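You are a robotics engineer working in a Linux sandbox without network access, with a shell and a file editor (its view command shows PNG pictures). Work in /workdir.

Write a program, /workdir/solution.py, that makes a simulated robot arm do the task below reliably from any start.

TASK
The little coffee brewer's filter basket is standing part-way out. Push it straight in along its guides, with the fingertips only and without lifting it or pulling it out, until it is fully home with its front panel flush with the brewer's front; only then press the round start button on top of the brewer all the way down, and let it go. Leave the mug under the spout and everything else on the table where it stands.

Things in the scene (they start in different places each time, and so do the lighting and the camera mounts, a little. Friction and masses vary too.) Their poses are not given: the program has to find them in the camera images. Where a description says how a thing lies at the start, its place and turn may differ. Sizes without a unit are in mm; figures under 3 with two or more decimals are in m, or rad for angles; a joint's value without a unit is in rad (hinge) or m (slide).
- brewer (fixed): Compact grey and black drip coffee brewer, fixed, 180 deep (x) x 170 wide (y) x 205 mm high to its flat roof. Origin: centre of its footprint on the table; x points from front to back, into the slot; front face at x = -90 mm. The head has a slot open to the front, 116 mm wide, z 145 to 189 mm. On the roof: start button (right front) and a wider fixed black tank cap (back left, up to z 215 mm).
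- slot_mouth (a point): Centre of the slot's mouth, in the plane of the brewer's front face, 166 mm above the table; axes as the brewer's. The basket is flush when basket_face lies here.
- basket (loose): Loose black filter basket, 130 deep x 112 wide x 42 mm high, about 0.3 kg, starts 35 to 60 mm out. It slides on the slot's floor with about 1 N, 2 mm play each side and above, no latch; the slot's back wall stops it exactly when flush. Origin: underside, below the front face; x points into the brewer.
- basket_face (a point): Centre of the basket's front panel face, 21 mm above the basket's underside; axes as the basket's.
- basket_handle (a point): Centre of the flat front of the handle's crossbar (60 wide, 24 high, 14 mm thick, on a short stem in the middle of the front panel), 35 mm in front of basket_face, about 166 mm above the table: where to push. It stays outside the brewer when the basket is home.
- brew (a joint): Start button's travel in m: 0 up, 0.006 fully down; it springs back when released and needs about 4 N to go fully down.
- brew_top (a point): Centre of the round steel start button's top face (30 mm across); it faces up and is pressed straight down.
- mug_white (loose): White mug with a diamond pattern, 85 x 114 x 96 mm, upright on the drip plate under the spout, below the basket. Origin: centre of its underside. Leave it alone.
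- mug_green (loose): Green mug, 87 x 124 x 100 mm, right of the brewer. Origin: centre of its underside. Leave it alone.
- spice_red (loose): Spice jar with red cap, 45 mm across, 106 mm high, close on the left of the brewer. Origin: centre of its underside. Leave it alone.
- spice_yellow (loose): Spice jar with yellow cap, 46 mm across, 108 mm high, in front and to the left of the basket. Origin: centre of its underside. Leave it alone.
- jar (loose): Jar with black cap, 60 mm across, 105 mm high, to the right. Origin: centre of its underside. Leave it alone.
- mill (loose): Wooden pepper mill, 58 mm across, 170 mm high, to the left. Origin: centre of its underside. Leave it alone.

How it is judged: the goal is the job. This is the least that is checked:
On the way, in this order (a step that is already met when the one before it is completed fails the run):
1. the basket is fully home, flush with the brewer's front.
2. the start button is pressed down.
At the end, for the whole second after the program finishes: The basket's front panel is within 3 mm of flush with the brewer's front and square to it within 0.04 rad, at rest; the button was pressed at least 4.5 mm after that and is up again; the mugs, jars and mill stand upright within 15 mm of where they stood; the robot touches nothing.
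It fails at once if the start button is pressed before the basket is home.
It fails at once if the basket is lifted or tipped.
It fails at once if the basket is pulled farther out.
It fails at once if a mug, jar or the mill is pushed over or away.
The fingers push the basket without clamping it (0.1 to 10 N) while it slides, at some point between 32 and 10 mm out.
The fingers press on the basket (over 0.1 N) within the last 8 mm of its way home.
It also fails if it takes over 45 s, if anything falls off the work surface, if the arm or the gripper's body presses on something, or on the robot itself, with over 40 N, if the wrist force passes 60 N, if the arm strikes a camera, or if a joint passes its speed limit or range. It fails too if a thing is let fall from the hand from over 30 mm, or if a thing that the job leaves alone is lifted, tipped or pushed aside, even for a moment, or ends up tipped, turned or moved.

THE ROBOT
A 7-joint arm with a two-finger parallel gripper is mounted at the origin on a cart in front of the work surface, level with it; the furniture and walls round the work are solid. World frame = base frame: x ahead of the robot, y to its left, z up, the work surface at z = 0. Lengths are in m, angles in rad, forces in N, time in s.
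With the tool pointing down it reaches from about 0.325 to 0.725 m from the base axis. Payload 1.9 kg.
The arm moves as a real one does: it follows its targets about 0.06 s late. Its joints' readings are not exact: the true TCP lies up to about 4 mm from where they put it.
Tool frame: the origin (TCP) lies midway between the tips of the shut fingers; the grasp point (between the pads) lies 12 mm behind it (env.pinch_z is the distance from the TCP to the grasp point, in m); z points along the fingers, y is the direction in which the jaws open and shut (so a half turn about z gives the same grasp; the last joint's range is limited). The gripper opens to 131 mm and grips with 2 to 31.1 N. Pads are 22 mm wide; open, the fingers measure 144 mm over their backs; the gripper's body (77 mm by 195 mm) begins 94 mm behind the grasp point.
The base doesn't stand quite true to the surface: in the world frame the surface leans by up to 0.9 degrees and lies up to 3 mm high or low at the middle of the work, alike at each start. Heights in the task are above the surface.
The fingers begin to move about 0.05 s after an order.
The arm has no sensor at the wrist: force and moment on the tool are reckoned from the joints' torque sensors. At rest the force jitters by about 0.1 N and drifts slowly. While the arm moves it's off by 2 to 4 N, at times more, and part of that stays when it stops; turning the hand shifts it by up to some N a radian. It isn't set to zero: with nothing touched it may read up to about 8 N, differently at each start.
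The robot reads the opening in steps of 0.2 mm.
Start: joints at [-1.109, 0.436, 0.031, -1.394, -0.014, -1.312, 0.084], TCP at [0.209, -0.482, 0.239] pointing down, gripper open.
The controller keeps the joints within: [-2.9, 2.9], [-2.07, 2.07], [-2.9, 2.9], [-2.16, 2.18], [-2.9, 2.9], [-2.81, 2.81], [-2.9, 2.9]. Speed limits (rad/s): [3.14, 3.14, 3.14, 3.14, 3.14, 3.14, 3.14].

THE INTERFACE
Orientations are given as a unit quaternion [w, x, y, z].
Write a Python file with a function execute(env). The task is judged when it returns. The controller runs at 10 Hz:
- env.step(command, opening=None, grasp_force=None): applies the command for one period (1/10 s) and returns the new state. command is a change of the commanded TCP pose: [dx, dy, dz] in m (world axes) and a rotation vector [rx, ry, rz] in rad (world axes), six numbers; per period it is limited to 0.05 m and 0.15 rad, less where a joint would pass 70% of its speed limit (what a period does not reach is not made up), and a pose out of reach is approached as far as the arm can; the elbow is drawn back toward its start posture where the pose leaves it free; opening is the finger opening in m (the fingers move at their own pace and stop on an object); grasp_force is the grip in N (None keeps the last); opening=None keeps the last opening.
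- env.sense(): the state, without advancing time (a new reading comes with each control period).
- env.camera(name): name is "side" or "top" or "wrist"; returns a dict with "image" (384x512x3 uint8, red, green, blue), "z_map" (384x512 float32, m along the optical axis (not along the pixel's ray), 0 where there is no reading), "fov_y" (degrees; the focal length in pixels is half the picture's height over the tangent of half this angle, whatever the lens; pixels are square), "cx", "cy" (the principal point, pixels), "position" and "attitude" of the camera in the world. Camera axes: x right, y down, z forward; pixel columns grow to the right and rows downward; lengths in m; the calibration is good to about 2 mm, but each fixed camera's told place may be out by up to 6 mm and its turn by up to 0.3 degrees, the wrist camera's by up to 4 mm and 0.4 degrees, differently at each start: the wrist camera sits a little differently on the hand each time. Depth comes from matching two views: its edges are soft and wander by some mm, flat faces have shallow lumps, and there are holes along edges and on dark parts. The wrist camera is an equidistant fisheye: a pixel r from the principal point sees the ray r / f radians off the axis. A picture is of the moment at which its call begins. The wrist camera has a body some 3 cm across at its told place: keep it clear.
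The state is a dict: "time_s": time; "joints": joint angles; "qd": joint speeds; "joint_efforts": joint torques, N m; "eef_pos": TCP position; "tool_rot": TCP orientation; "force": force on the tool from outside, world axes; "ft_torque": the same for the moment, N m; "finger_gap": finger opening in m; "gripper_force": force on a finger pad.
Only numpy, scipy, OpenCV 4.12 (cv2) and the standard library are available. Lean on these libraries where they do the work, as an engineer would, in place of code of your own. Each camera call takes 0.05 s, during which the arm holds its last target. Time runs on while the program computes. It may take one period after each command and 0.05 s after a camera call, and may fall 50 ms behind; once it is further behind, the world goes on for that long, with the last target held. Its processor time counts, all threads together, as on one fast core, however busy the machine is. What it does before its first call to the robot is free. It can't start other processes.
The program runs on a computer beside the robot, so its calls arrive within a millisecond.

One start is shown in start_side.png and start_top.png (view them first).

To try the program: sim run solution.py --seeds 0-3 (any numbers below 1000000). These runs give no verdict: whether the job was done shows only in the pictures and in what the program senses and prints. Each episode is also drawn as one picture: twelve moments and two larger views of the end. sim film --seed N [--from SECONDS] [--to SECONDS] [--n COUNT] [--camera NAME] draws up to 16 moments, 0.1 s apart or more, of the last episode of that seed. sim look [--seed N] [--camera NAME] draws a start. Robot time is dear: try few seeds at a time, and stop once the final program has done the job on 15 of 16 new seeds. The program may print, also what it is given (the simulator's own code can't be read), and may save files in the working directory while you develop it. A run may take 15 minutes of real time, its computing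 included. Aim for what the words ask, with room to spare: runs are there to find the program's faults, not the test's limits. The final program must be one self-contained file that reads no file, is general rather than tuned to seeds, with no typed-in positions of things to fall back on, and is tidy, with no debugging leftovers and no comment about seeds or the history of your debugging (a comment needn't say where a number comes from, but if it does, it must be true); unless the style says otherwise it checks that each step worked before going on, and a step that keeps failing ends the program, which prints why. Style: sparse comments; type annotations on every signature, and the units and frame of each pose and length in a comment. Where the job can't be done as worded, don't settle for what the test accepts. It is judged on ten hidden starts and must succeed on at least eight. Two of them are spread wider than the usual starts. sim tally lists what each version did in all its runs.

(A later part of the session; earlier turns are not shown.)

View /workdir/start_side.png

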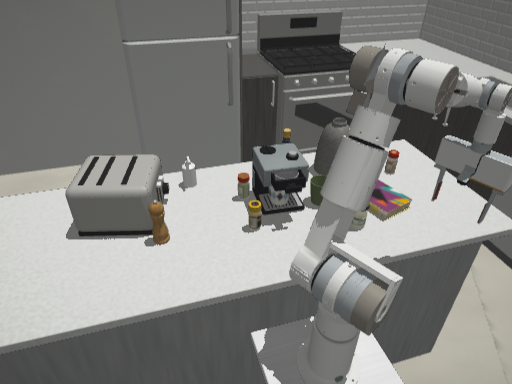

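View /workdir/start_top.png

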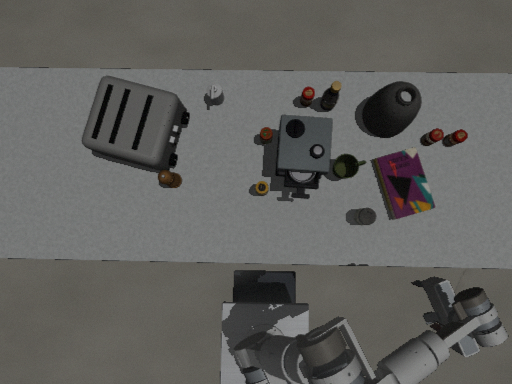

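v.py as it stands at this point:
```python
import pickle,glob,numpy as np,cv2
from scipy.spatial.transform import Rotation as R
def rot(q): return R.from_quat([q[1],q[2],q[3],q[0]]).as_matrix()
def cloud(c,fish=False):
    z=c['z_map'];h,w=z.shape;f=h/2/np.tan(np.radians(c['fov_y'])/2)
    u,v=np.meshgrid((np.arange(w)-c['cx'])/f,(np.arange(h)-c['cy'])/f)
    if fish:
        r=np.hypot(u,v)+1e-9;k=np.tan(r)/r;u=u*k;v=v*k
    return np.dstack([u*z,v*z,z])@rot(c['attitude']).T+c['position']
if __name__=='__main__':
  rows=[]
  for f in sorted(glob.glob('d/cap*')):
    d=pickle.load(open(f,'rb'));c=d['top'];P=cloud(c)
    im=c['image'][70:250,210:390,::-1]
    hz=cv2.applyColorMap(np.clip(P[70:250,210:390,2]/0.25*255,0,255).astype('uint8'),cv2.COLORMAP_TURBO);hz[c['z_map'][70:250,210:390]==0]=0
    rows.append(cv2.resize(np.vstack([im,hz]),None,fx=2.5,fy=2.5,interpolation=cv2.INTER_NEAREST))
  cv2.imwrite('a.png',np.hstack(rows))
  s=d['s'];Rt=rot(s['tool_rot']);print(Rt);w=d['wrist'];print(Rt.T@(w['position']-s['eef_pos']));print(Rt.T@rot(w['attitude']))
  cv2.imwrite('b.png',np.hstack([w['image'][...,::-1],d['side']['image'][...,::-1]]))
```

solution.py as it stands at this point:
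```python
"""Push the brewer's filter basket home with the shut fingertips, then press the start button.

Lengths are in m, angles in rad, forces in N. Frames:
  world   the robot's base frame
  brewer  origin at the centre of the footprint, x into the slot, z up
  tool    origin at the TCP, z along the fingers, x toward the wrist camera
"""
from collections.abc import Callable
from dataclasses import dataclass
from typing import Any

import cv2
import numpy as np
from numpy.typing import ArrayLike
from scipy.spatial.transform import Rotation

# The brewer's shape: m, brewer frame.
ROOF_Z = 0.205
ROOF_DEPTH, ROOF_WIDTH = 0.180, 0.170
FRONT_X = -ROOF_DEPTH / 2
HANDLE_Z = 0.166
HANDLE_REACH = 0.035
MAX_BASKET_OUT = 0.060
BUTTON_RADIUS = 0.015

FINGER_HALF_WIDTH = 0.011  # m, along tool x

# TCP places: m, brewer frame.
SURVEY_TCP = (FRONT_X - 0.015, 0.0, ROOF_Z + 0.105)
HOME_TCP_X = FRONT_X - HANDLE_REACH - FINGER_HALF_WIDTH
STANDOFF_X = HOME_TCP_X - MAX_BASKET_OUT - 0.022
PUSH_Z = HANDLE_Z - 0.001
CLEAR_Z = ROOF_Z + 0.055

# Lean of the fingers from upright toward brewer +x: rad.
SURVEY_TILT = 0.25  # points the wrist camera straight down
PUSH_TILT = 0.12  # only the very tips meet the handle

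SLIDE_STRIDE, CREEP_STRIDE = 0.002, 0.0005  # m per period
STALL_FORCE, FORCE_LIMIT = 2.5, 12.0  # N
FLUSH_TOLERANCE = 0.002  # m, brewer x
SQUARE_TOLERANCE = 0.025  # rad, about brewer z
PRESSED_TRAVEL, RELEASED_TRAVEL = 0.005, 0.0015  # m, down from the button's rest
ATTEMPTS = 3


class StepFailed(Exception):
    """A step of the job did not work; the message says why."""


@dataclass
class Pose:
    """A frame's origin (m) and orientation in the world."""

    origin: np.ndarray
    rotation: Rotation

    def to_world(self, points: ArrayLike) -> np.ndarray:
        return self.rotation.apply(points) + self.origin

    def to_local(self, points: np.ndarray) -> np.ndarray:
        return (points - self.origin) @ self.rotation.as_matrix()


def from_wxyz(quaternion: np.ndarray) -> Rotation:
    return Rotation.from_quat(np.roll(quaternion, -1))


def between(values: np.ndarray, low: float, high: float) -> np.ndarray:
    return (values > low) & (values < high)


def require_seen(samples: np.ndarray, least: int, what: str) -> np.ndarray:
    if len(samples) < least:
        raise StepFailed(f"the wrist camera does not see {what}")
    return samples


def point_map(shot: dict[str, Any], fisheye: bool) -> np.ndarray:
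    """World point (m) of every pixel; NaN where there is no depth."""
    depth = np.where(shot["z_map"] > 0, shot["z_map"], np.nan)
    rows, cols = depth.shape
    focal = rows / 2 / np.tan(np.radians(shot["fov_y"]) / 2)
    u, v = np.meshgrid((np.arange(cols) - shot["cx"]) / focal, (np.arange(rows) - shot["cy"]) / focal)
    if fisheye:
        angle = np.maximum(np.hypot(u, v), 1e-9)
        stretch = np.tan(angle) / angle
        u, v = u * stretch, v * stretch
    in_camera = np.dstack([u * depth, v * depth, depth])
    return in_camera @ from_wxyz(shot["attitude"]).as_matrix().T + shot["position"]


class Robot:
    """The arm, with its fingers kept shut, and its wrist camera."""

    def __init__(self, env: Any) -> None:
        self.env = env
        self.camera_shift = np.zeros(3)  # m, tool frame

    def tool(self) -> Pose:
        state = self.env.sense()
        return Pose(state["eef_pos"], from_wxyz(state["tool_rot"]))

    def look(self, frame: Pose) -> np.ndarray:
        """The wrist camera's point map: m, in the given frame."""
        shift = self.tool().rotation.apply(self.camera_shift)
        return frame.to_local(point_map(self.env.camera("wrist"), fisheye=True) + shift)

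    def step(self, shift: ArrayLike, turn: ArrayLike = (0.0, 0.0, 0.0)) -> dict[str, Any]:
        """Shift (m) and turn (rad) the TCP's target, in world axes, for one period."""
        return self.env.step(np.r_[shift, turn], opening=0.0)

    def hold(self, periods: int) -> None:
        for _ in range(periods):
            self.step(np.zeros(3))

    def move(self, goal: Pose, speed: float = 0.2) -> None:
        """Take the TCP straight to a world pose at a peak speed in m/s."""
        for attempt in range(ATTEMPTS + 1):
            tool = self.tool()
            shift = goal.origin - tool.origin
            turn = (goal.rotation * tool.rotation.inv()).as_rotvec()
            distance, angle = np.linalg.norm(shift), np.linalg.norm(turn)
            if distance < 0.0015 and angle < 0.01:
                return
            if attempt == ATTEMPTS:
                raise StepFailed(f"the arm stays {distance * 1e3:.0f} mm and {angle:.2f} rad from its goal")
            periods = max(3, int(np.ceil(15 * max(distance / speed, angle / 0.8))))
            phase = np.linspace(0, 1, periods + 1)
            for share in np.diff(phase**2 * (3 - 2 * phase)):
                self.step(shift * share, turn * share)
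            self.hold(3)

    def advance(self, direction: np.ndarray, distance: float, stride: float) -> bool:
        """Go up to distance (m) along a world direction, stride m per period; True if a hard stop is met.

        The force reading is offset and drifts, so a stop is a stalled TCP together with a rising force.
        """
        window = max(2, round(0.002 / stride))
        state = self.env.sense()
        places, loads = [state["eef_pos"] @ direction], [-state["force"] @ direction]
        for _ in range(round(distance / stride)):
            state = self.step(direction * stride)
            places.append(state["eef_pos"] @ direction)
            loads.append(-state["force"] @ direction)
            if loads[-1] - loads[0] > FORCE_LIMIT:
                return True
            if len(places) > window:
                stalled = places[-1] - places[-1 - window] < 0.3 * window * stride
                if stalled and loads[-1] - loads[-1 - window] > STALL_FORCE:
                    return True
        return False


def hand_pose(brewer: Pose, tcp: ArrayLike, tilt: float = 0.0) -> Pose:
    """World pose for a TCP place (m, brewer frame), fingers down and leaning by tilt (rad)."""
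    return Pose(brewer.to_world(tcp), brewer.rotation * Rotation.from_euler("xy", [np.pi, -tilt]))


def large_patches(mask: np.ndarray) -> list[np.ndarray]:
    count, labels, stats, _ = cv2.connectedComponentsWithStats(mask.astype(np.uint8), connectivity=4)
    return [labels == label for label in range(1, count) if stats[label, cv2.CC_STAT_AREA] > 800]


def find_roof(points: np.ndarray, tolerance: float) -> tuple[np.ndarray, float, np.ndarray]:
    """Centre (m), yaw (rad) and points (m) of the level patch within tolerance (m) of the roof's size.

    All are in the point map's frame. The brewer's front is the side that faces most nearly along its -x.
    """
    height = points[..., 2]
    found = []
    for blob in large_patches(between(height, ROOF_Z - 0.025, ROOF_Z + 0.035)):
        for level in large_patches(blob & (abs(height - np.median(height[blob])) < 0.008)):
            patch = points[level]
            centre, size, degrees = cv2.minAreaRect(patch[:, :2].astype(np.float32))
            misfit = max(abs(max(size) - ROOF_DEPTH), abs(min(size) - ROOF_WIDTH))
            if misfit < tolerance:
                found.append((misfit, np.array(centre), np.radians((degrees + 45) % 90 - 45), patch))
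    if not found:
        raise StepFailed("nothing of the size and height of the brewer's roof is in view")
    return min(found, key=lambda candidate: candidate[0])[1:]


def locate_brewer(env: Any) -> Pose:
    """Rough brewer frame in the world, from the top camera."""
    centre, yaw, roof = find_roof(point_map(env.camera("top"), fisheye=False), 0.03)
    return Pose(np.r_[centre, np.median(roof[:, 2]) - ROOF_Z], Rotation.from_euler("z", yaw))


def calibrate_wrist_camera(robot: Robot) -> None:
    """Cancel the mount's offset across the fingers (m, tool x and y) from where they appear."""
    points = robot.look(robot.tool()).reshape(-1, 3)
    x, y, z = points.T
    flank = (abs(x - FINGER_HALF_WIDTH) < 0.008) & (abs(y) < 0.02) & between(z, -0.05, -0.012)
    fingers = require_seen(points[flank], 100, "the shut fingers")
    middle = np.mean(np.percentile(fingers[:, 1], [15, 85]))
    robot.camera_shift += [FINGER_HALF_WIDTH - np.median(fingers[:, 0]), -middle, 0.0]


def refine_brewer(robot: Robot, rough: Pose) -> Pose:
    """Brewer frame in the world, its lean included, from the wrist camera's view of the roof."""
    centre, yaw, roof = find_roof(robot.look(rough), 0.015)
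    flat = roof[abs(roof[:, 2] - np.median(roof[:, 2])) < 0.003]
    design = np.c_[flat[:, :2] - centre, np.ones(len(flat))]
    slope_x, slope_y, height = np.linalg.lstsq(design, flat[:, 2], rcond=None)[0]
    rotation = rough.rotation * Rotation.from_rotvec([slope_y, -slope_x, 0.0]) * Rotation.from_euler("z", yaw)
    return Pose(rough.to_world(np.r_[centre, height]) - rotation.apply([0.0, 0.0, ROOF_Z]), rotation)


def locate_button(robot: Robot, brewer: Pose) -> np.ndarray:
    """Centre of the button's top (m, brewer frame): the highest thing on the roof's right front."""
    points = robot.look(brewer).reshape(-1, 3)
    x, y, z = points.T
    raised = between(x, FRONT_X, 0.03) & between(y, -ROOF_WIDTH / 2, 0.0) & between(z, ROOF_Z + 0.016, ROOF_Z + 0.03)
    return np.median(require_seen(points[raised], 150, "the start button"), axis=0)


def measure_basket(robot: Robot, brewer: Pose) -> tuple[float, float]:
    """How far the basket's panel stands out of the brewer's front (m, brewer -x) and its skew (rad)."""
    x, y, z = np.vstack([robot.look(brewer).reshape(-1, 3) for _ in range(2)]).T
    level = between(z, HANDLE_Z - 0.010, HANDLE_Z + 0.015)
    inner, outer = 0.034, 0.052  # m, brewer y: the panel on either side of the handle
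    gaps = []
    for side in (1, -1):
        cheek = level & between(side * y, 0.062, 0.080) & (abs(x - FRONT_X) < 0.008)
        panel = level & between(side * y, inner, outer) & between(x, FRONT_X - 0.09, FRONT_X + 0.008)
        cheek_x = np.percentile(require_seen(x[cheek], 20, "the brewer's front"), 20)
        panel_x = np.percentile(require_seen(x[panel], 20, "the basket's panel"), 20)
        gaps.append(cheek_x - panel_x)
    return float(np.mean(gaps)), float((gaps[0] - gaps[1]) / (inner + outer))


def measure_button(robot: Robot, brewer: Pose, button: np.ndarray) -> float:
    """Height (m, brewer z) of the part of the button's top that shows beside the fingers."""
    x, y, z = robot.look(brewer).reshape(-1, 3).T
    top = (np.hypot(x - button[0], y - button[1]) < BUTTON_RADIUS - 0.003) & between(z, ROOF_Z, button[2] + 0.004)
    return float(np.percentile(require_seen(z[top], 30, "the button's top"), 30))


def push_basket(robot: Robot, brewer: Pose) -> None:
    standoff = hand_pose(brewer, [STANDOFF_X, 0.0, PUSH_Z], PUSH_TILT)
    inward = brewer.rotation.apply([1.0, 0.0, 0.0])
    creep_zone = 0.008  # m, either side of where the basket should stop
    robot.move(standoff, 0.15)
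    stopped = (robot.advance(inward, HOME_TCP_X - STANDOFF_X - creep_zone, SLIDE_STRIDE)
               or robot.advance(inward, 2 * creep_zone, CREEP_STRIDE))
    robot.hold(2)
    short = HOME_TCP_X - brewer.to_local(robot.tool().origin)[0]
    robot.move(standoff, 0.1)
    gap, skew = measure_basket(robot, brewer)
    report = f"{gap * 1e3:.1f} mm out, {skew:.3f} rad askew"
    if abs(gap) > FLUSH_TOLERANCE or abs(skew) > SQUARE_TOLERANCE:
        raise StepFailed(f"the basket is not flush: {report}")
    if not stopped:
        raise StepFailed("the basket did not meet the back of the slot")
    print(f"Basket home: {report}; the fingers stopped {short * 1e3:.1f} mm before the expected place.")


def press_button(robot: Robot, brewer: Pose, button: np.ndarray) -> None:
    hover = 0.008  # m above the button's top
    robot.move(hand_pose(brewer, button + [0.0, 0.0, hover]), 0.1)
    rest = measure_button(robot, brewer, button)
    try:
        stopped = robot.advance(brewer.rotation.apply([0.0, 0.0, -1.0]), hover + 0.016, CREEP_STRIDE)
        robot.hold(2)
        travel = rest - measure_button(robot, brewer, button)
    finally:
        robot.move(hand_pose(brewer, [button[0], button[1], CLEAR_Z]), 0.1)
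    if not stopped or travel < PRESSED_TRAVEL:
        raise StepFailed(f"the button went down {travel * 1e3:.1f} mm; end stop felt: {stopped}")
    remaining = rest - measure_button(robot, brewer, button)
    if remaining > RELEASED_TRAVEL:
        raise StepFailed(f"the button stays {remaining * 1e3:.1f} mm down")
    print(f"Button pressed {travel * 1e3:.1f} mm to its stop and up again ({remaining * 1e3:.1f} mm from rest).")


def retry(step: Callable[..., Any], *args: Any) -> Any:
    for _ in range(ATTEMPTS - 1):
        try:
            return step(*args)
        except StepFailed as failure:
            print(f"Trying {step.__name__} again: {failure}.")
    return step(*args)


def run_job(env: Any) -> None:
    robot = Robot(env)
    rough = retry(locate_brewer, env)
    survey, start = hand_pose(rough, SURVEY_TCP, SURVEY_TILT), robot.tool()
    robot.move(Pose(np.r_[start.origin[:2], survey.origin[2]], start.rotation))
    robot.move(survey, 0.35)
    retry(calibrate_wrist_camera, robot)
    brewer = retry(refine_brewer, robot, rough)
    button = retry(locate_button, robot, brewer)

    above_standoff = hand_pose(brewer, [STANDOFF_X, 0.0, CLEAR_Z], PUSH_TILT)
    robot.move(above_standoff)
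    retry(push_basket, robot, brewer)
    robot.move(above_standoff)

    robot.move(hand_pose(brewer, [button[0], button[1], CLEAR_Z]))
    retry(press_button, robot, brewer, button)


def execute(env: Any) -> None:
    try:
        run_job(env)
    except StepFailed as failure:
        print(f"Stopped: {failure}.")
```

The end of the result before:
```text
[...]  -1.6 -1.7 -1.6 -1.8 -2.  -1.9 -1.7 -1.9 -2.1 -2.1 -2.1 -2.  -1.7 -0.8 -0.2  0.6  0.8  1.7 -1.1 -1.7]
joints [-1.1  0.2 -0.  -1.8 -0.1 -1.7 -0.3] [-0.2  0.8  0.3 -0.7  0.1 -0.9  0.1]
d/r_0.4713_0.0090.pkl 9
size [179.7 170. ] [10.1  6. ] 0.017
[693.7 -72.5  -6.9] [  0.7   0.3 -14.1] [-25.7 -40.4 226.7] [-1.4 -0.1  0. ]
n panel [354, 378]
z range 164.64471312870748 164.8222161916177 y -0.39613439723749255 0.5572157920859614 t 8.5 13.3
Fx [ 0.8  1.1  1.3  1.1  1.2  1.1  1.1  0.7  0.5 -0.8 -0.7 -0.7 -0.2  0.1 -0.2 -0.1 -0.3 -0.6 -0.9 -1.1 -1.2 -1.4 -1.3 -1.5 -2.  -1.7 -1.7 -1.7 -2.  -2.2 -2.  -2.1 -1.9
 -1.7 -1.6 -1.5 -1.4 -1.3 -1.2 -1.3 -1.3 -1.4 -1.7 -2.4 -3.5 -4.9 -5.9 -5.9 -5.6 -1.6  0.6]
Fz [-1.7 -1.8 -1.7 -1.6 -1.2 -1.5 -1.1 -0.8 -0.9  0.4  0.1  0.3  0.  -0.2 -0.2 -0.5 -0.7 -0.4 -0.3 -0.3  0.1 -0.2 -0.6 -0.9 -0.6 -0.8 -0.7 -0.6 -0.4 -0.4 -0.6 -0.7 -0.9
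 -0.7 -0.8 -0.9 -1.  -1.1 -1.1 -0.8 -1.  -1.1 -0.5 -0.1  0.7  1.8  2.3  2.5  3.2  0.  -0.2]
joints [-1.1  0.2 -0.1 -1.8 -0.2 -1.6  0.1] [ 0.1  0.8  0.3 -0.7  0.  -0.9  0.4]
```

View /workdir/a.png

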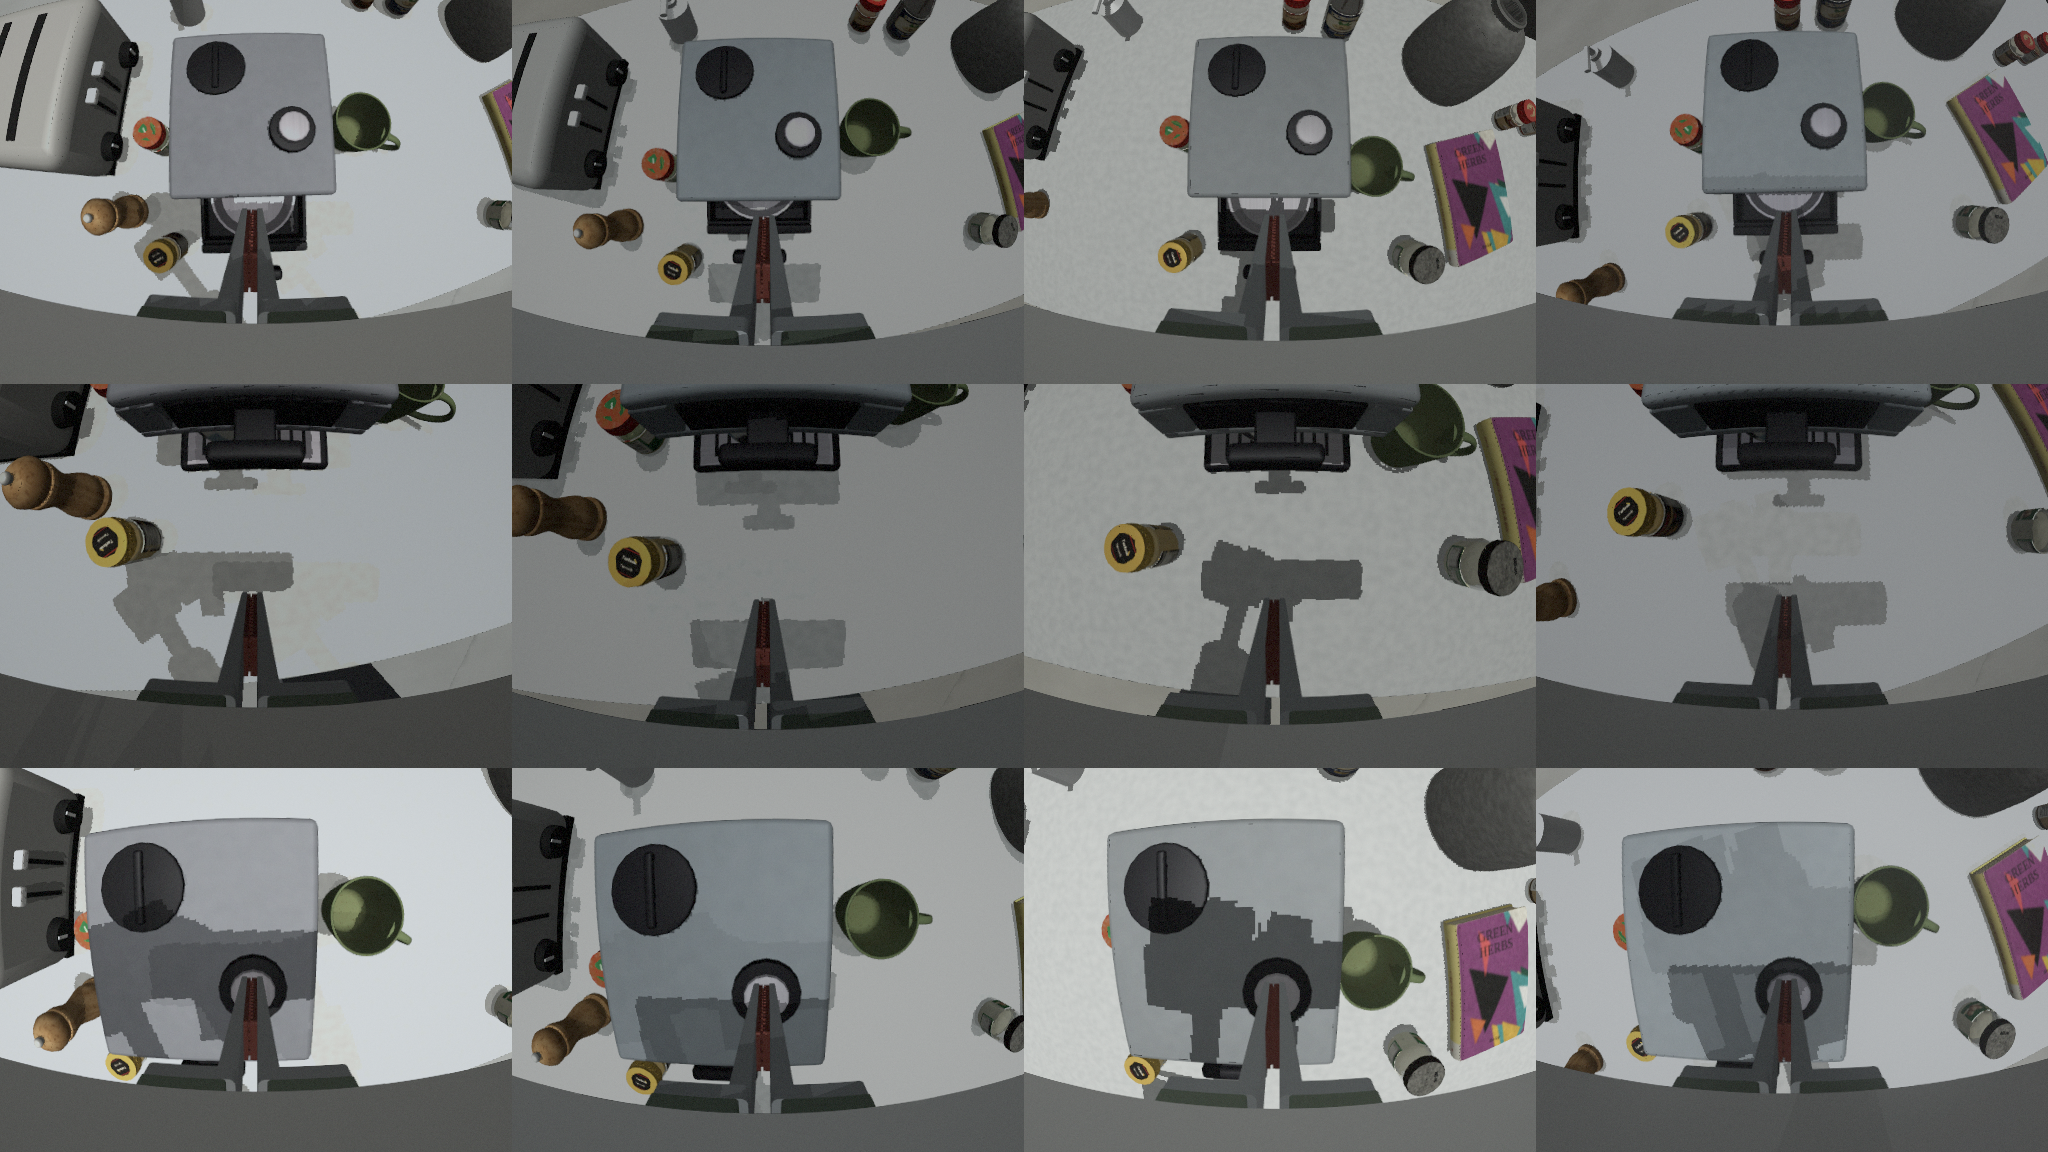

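```bash
cd /workdir; cat > k.py <<'E'
from v import *
from scipy.optimize import least_squares
St=[s for f in glob.glob('d/r_*') for a,s in pickle.load(open(f,'rb'))[1]]
P=np.array([s['eef_pos'] for s in St]);Z=np.array([rot(s['tool_rot'])[:,2] for s in St]);q=np.array([s['joints'] for s in St])
def res(p):
    W=P-p[0]*Z-[0,0,p[1]];return np.linalg.norm(W,axis=1)-np.sqrt(p[2]+p[3]*np.cos(q[:,3]+p[4]))
r=least_squares(res,[.3,.34,.3,.3,0]);p=r.x;print(p,np.abs(r.fun).max())
L=np.sqrt(p[2]+p[3]);Lm=np.sqrt(p[2]+p[3]*np.cos(-2.16+p[4]))
for z in(.22,.235,.26,.31):print(z,'rmax',np.sqrt(L*L-(z+p[0]-p[1])**2))
print('rmin push',np.sqrt(Lm**2-(.165+p[0]-p[1])**2)+p[0]*.12)
E
python k.py
cat > short.py <<'E'
import sys
sys.path.insert(0,'/workdir')
import solution as S
orig=S.Robot.advance;n=[0]
def adv(self,d,dist,st):
    n[0]+=1
    if n[0]==2: orig(self,d,.004,st);return True
    return orig(self,d,dist,st)
S.Robot.advance=adv
def execute(env): S.execute(env)
E
sim run short.py --seeds 7
```

```text
[ 0.44574091  0.43120559  0.34508931  0.30694403 -0.21646703] 0.012513035750832513
0.22 rmax 0.7726749152060558
0.235 rmax 0.7679618903247061
0.26 rmax 0.7593837626622741
0.31 rmax 0.7393985170414852
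rmin push 0.3559109336633687
seed 7: ran (32.43 s, 0.58 s of it while the program computed)
  peaks (forces smoothed over 0.04 s; joint_speed as a share of its limit): {'wrist_N': 11.47, 'joint_speed': 0.21}
  printed:
    Trying push_basket again: the basket is not flush: 4.4 mm out, -0.003 rad askew.
    Basket home: 0.1 mm out, -0.001 rad askew; the fingers stopped -0.6 mm before the expected place.
    Button pressed 5.7 mm to its stop and up again (0.0 mm from rest).
seed 7 drawn, picture: /workdir/pics/film_13_7.png
1 run
```

```bash
cd /workdir; python - <<'E'
s=open('solution.py').read()
s=s.replace("    short = HOME_TCP_X - brewer.to_local(robot.tool().origin)[0]\n","")
s=s.replace('{report}; the fingers stopped {short * 1e3:.1f} mm before the expected place."','{report}."')
s=s.replace("BUTTON_RADIUS - 0.003) & between(z, ROOF_Z, button[2] + 0.004)","BUTTON_RADIUS - 0.003) & between(z, ROOF_Z, button[2] + 0.004)")
s=s.replace('''def push_basket(robot: Robot, brewer: Pose) -> None:
''','''def push_basket(robot: Robot, brewer: Pose) -> None:
    """Slide the basket to the back of the slot, back off and check that it is flush."""
''').replace('''def press_button(robot: Robot, brewer: Pose, button: np.ndarray) -> None:
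''','''def press_button(robot: Robot, brewer: Pose, button: np.ndarray) -> None:
    """Press the button (top centre in m, brewer frame) to its stop, let go and check both."""
''')
open('solution.py','w').write(s)
E
sim run solution.py --seeds 100-107
```

```text
seed 100: ran (25.31 s, 0.06 s of it while the program computed)
  peaks (forces smoothed over 0.04 s; joint_speed as a share of its limit): {'wrist_N': 10.93, 'joint_speed': 0.29}
  printed:
    Basket home: -0.3 mm out, -0.008 rad askew.
    Button pressed 5.7 mm to its stop and up again (0.1 mm from rest).
seed 101: ran (26.02 s, 0.17 s of it while the program computed)
  peaks (forces smoothed over 0.04 s; joint_speed as a share of its limit): {'wrist_N': 10.46, 'joint_speed': 0.27}
  printed:
    Basket home: 0.1 mm out, -0.003 rad askew.
    Button pressed 5.7 mm to its stop and up again (0.0 mm from rest).
seed 102: ran (25.06 s, 0.31 s of it while the program computed)
  peaks (forces smoothed over 0.04 s; joint_speed as a share of its limit): {'wrist_N': 12.33, 'joint_speed': 0.21}
  printed:
    Basket home: 0.0 mm out, -0.014 rad askew.
    Button pressed 5.6 mm to its stop and up again (0.1 mm from rest).
seed 103: ran (25.66 s, 0.11 s of it while the program computed)
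  peaks (forces smoothed over 0.04 s; joint_speed as a share of its limit): {'wrist_N': 10.2, 'joint_speed': 0.23}
  printed:
    Basket home: -0.0 mm out, -0.001 rad askew.
    Button pressed 5.7 mm to its stop and up again (0.1 mm from rest).
seed 104: ran (25.45 s)
  peaks (forces smoothed over 0.04 s; joint_speed as a share of its limit): {'wrist_N': 9.73, 'joint_speed': 0.25}
  printed:
    Basket home: 0.2 mm out, 0.011 rad askew.
    Button pressed 5.7 mm to its stop and up again (0.1 mm from rest).
seed 105: ran (26.32 s, 0.27 s of it while the program computed)
  peaks (forces smoothed over 0.04 s; joint_speed as a share of its limit): {'wrist_N': 8.89, 'joint_speed': 0.32}
  printed:
    Basket home: 0.3 mm out, 0.001 rad askew.
    Button pressed 5.7 mm to its stop and up again (0.0 mm from rest).
seed 106: ran (25.55 s)
  peaks (forces smoothed over 0.04 s; joint_speed as a share of its limit): {'wrist_N': 10.8, 'joint_speed': 0.31}
  printed:
    Basket home: 0.2 mm out, -0.012 rad askew.
    Button pressed 5.7 mm to its stop and up again (0.1 mm from rest).
seed 107: ran (25.07 s, 0.12 s of it while the program computed)
  peaks (forces smoothed over 0.04 s; joint_speed as a share of its limit): {'wrist_N': 8.4, 'joint_speed': 0.32}
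  printed:
    Basket home: -0.3 mm out, 0.001 rad askew.
    Button pressed 5.8 mm to its stop and up again (0.2 mm from rest).
seed 100 drawn, picture: /workdir/pics/film_21_100.png
seed 101 drawn, picture: /workdir/pics/film_21_101.png
seed 102 drawn, picture: /workdir/pics/film_21_102.png
seed 103 drawn, picture: /workdir/pics/film_21_103.png
seed 104 drawn, picture: /workdir/pics/film_21_104.png
seed 105 drawn, picture: /workdir/pics/film_21_105.png
seed 106 drawn, picture: /workdir/pics/film_21_106.png
seed 107 drawn, picture: /workdir/pics/film_21_107.png
8 run
```

```bash
cd /workdir; sim run solution.py --seeds 108-115 | grep -v drawn; sim tally; python - <<'E'
import cv2,glob,numpy as np
fs=sorted(glob.glob('pics/film_*_1[01][0-9].png'),key=lambda f:f[-7:])
T=[]
for f in fs:
    im=cv2.imread(f);a=im[50:170,60:240];b=im[500:620,960:1140]
    t=np.hstack([np.vstack([a,b]),cv2.resize(im[675:1035,60:600],(320,240),interpolation=cv2.INTER_AREA)])
    cv2.putText(t,f[-7:-4],(2,14),0,.5,(0,255,255),1);T.append(t)
cv2.imwrite('a.png',np.vstack([np.hstack(T[i:i+4]) for i in range(0,16,4)]))
E
```

View /workdir/a.png

```text
seed 108: ran (24.95 s)
  peaks (forces smoothed over 0.04 s; joint_speed as a share of its limit): {'wrist_N': 10.74, 'joint_speed': 0.23}
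  printed:
    Basket home: 0.3 mm out, -0.003 rad askew.
    Button pressed 5.8 mm to its stop and up again (-0.0 mm from rest).
seed 109: ran (25.55 s, 0.1 s of it while the program computed)
  peaks (forces smoothed over 0.04 s; joint_speed as a share of its limit): {'wrist_N': 12.21, 'joint_speed': 0.2}
  printed:
    Basket home: -0.0 mm out, 0.000 rad askew.
    Button pressed 5.5 mm to its stop and up again (-0.0 mm from rest).
seed 110: ran (25.52 s, 0.17 s of it while the program computed)
  peaks (forces smoothed over 0.04 s; joint_speed as a share of its limit): {'wrist_N': 9.75, 'joint_speed': 0.29}
  printed:
    Basket home: 0.3 mm out, -0.010 rad askew.
    Button pressed 5.6 mm to its stop and up again (0.1 mm from rest).
seed 111: ran (25.62 s, 0.17 s of it while the program computed)
  peaks (forces smoothed over 0.04 s; joint_speed as a share of its limit): {'wrist_N': 10.29, 'joint_speed': 0.24}
  printed:
    Basket home: -0.1 mm out, -0.003 rad askew.
    Button pressed 5.6 mm to its stop and up again (0.0 mm from rest).
seed 112: ran (25.85 s)
  peaks (forces smoothed over 0.04 s; joint_speed as a share of its limit): {'wrist_N': 12.36, 'joint_speed': 0.2}
  printed:
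    Basket home: 0.1 mm out, -0.000 rad askew.
    Button pressed 5.6 mm to its stop and up again (0.0 mm from rest).
seed 113: ran (25.35 s)
  peaks (forces smoothed over 0.04 s; joint_speed as a share of its limit): {'wrist_N': 8.3, 'joint_speed': 0.36}
  printed:
    Basket home: 0.1 mm out, 0.005 rad askew.
    Button pressed 5.3 mm to its stop and up again (0.2 mm from rest).
seed 114: ran (24.04 s, 0.09 s of it while the program computed)
  peaks (forces smoothed over 0.04 s; joint_speed as a share of its limit): {'wrist_N': 9.86, 'joint_speed': 0.29}
  printed:
    Basket home: 0.0 mm out, -0.001 rad askew.
    Button pressed 5.8 mm to its stop and up again (-0.0 mm from rest).
seed 115: ran (23.74 s, 0.09 s of it while the program computed)
  peaks (forces smoothed over 0.04 s; joint_speed as a share of its limit): {'wrist_N': 9.96, 'joint_speed': 0.27}
  printed:
    Basket home: 0.2 mm out, 0.004 rad askew.
    Button pressed 5.9 mm to its stop and up again (0.2 mm from rest).
8 run
version 1, cap.py: 4 runs, on seeds 0-3; peak wrist force 0 N, highest fall 0 mm, largest shift of a thing to be left alone 0 mm
version 2, cap2.py: 2 runs, on seeds 0-1; peak wrist force 1 N, highest fall 0 mm, largest shift of a thing to be left alone 0 mm
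version 3, dev.py: 6 runs, on seeds 1-6; peak wrist force 12 N, highest fall 0 mm, largest shift of a thing to be left alone 0 mm
version 4, short.py: 1 runs, on seeds 7; peak wrist force 12 N, highest fall 0 mm, largest shift of a thing to be left alone 0 mm
version 5, solution.py as it stands: 16 runs, on seeds 100-115; peak wrist force 12 N, highest fall 0 mm, largest shift of a thing to be left alone 0 mm
```

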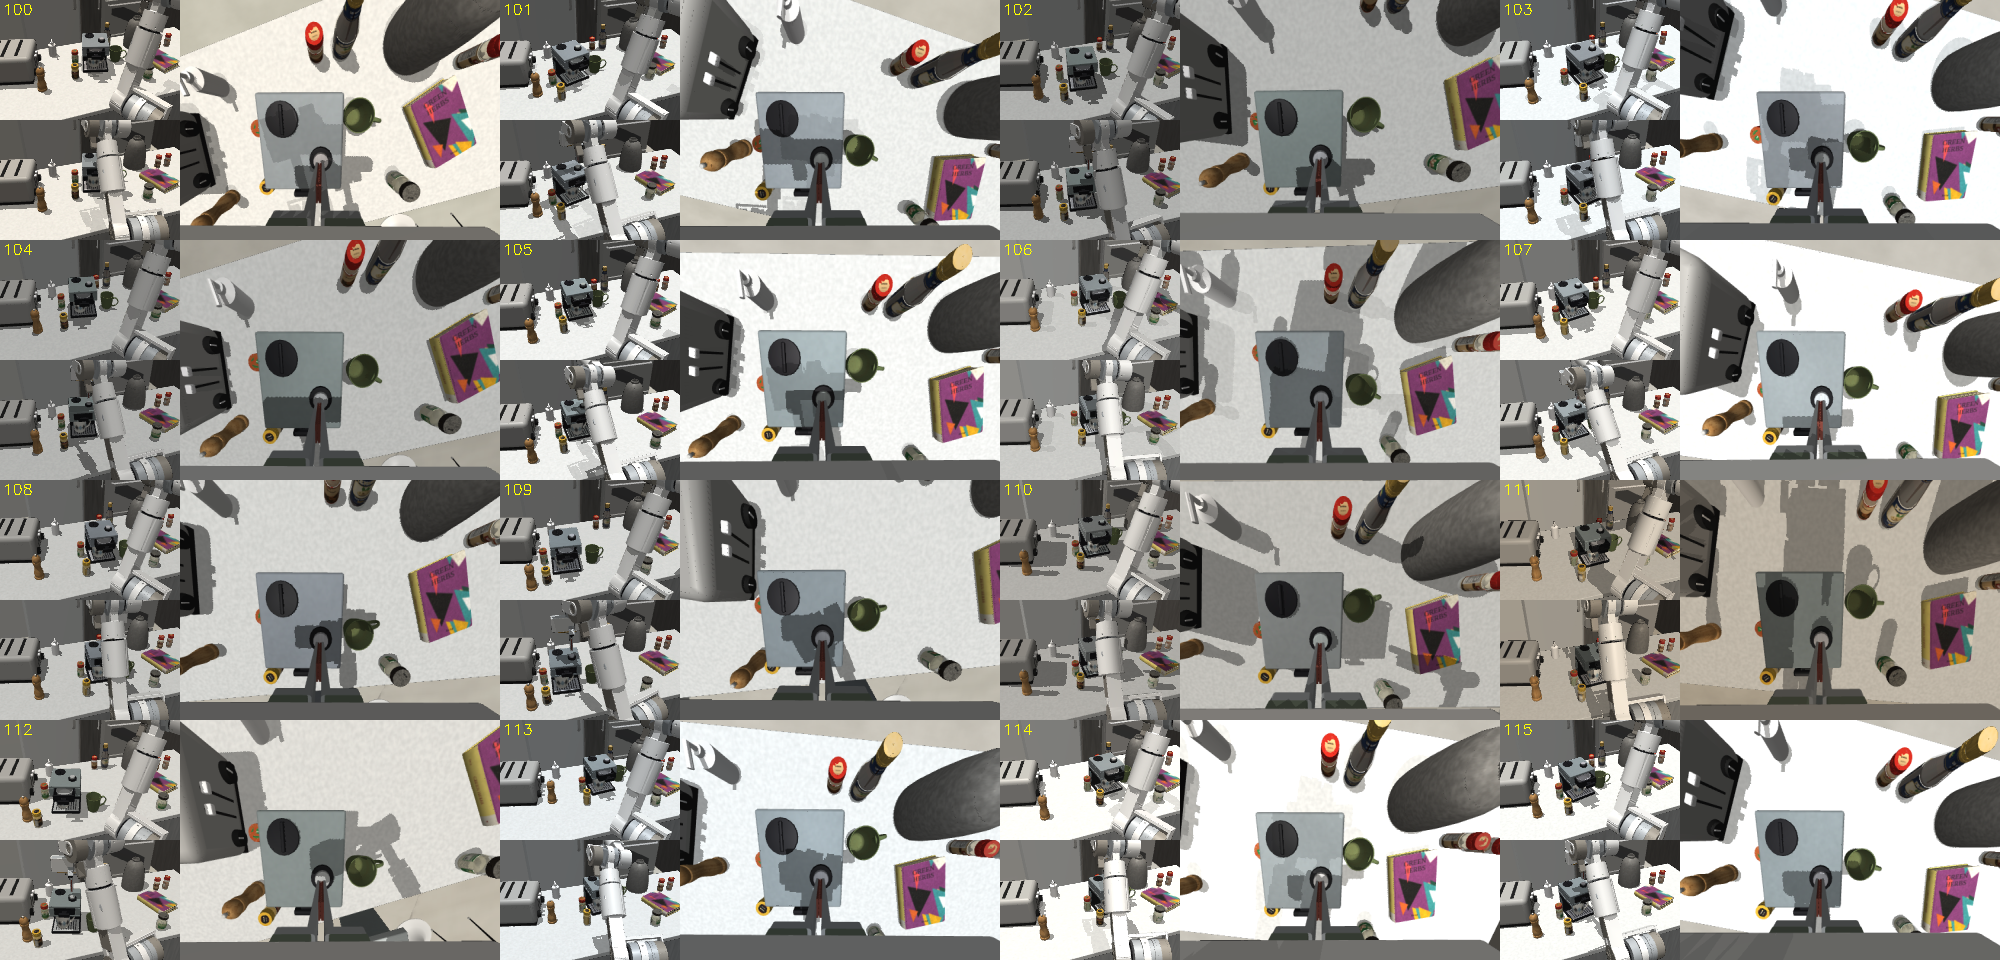

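```bash
cd /workdir; rm -rf cap.py cap2.py dev.py short.py k.py t.py v*.py a.png b.png w?.png d __pycache__; ls; sim tally | tail -1
```

```text
pics
solution.py
start_side.png
start_top.png
version 5, solution.py as it stands: 16 runs, on seeds 100-115; peak wrist force 12 N, highest fall 0 mm, largest shift of a thing to be left alone 0 mm
```

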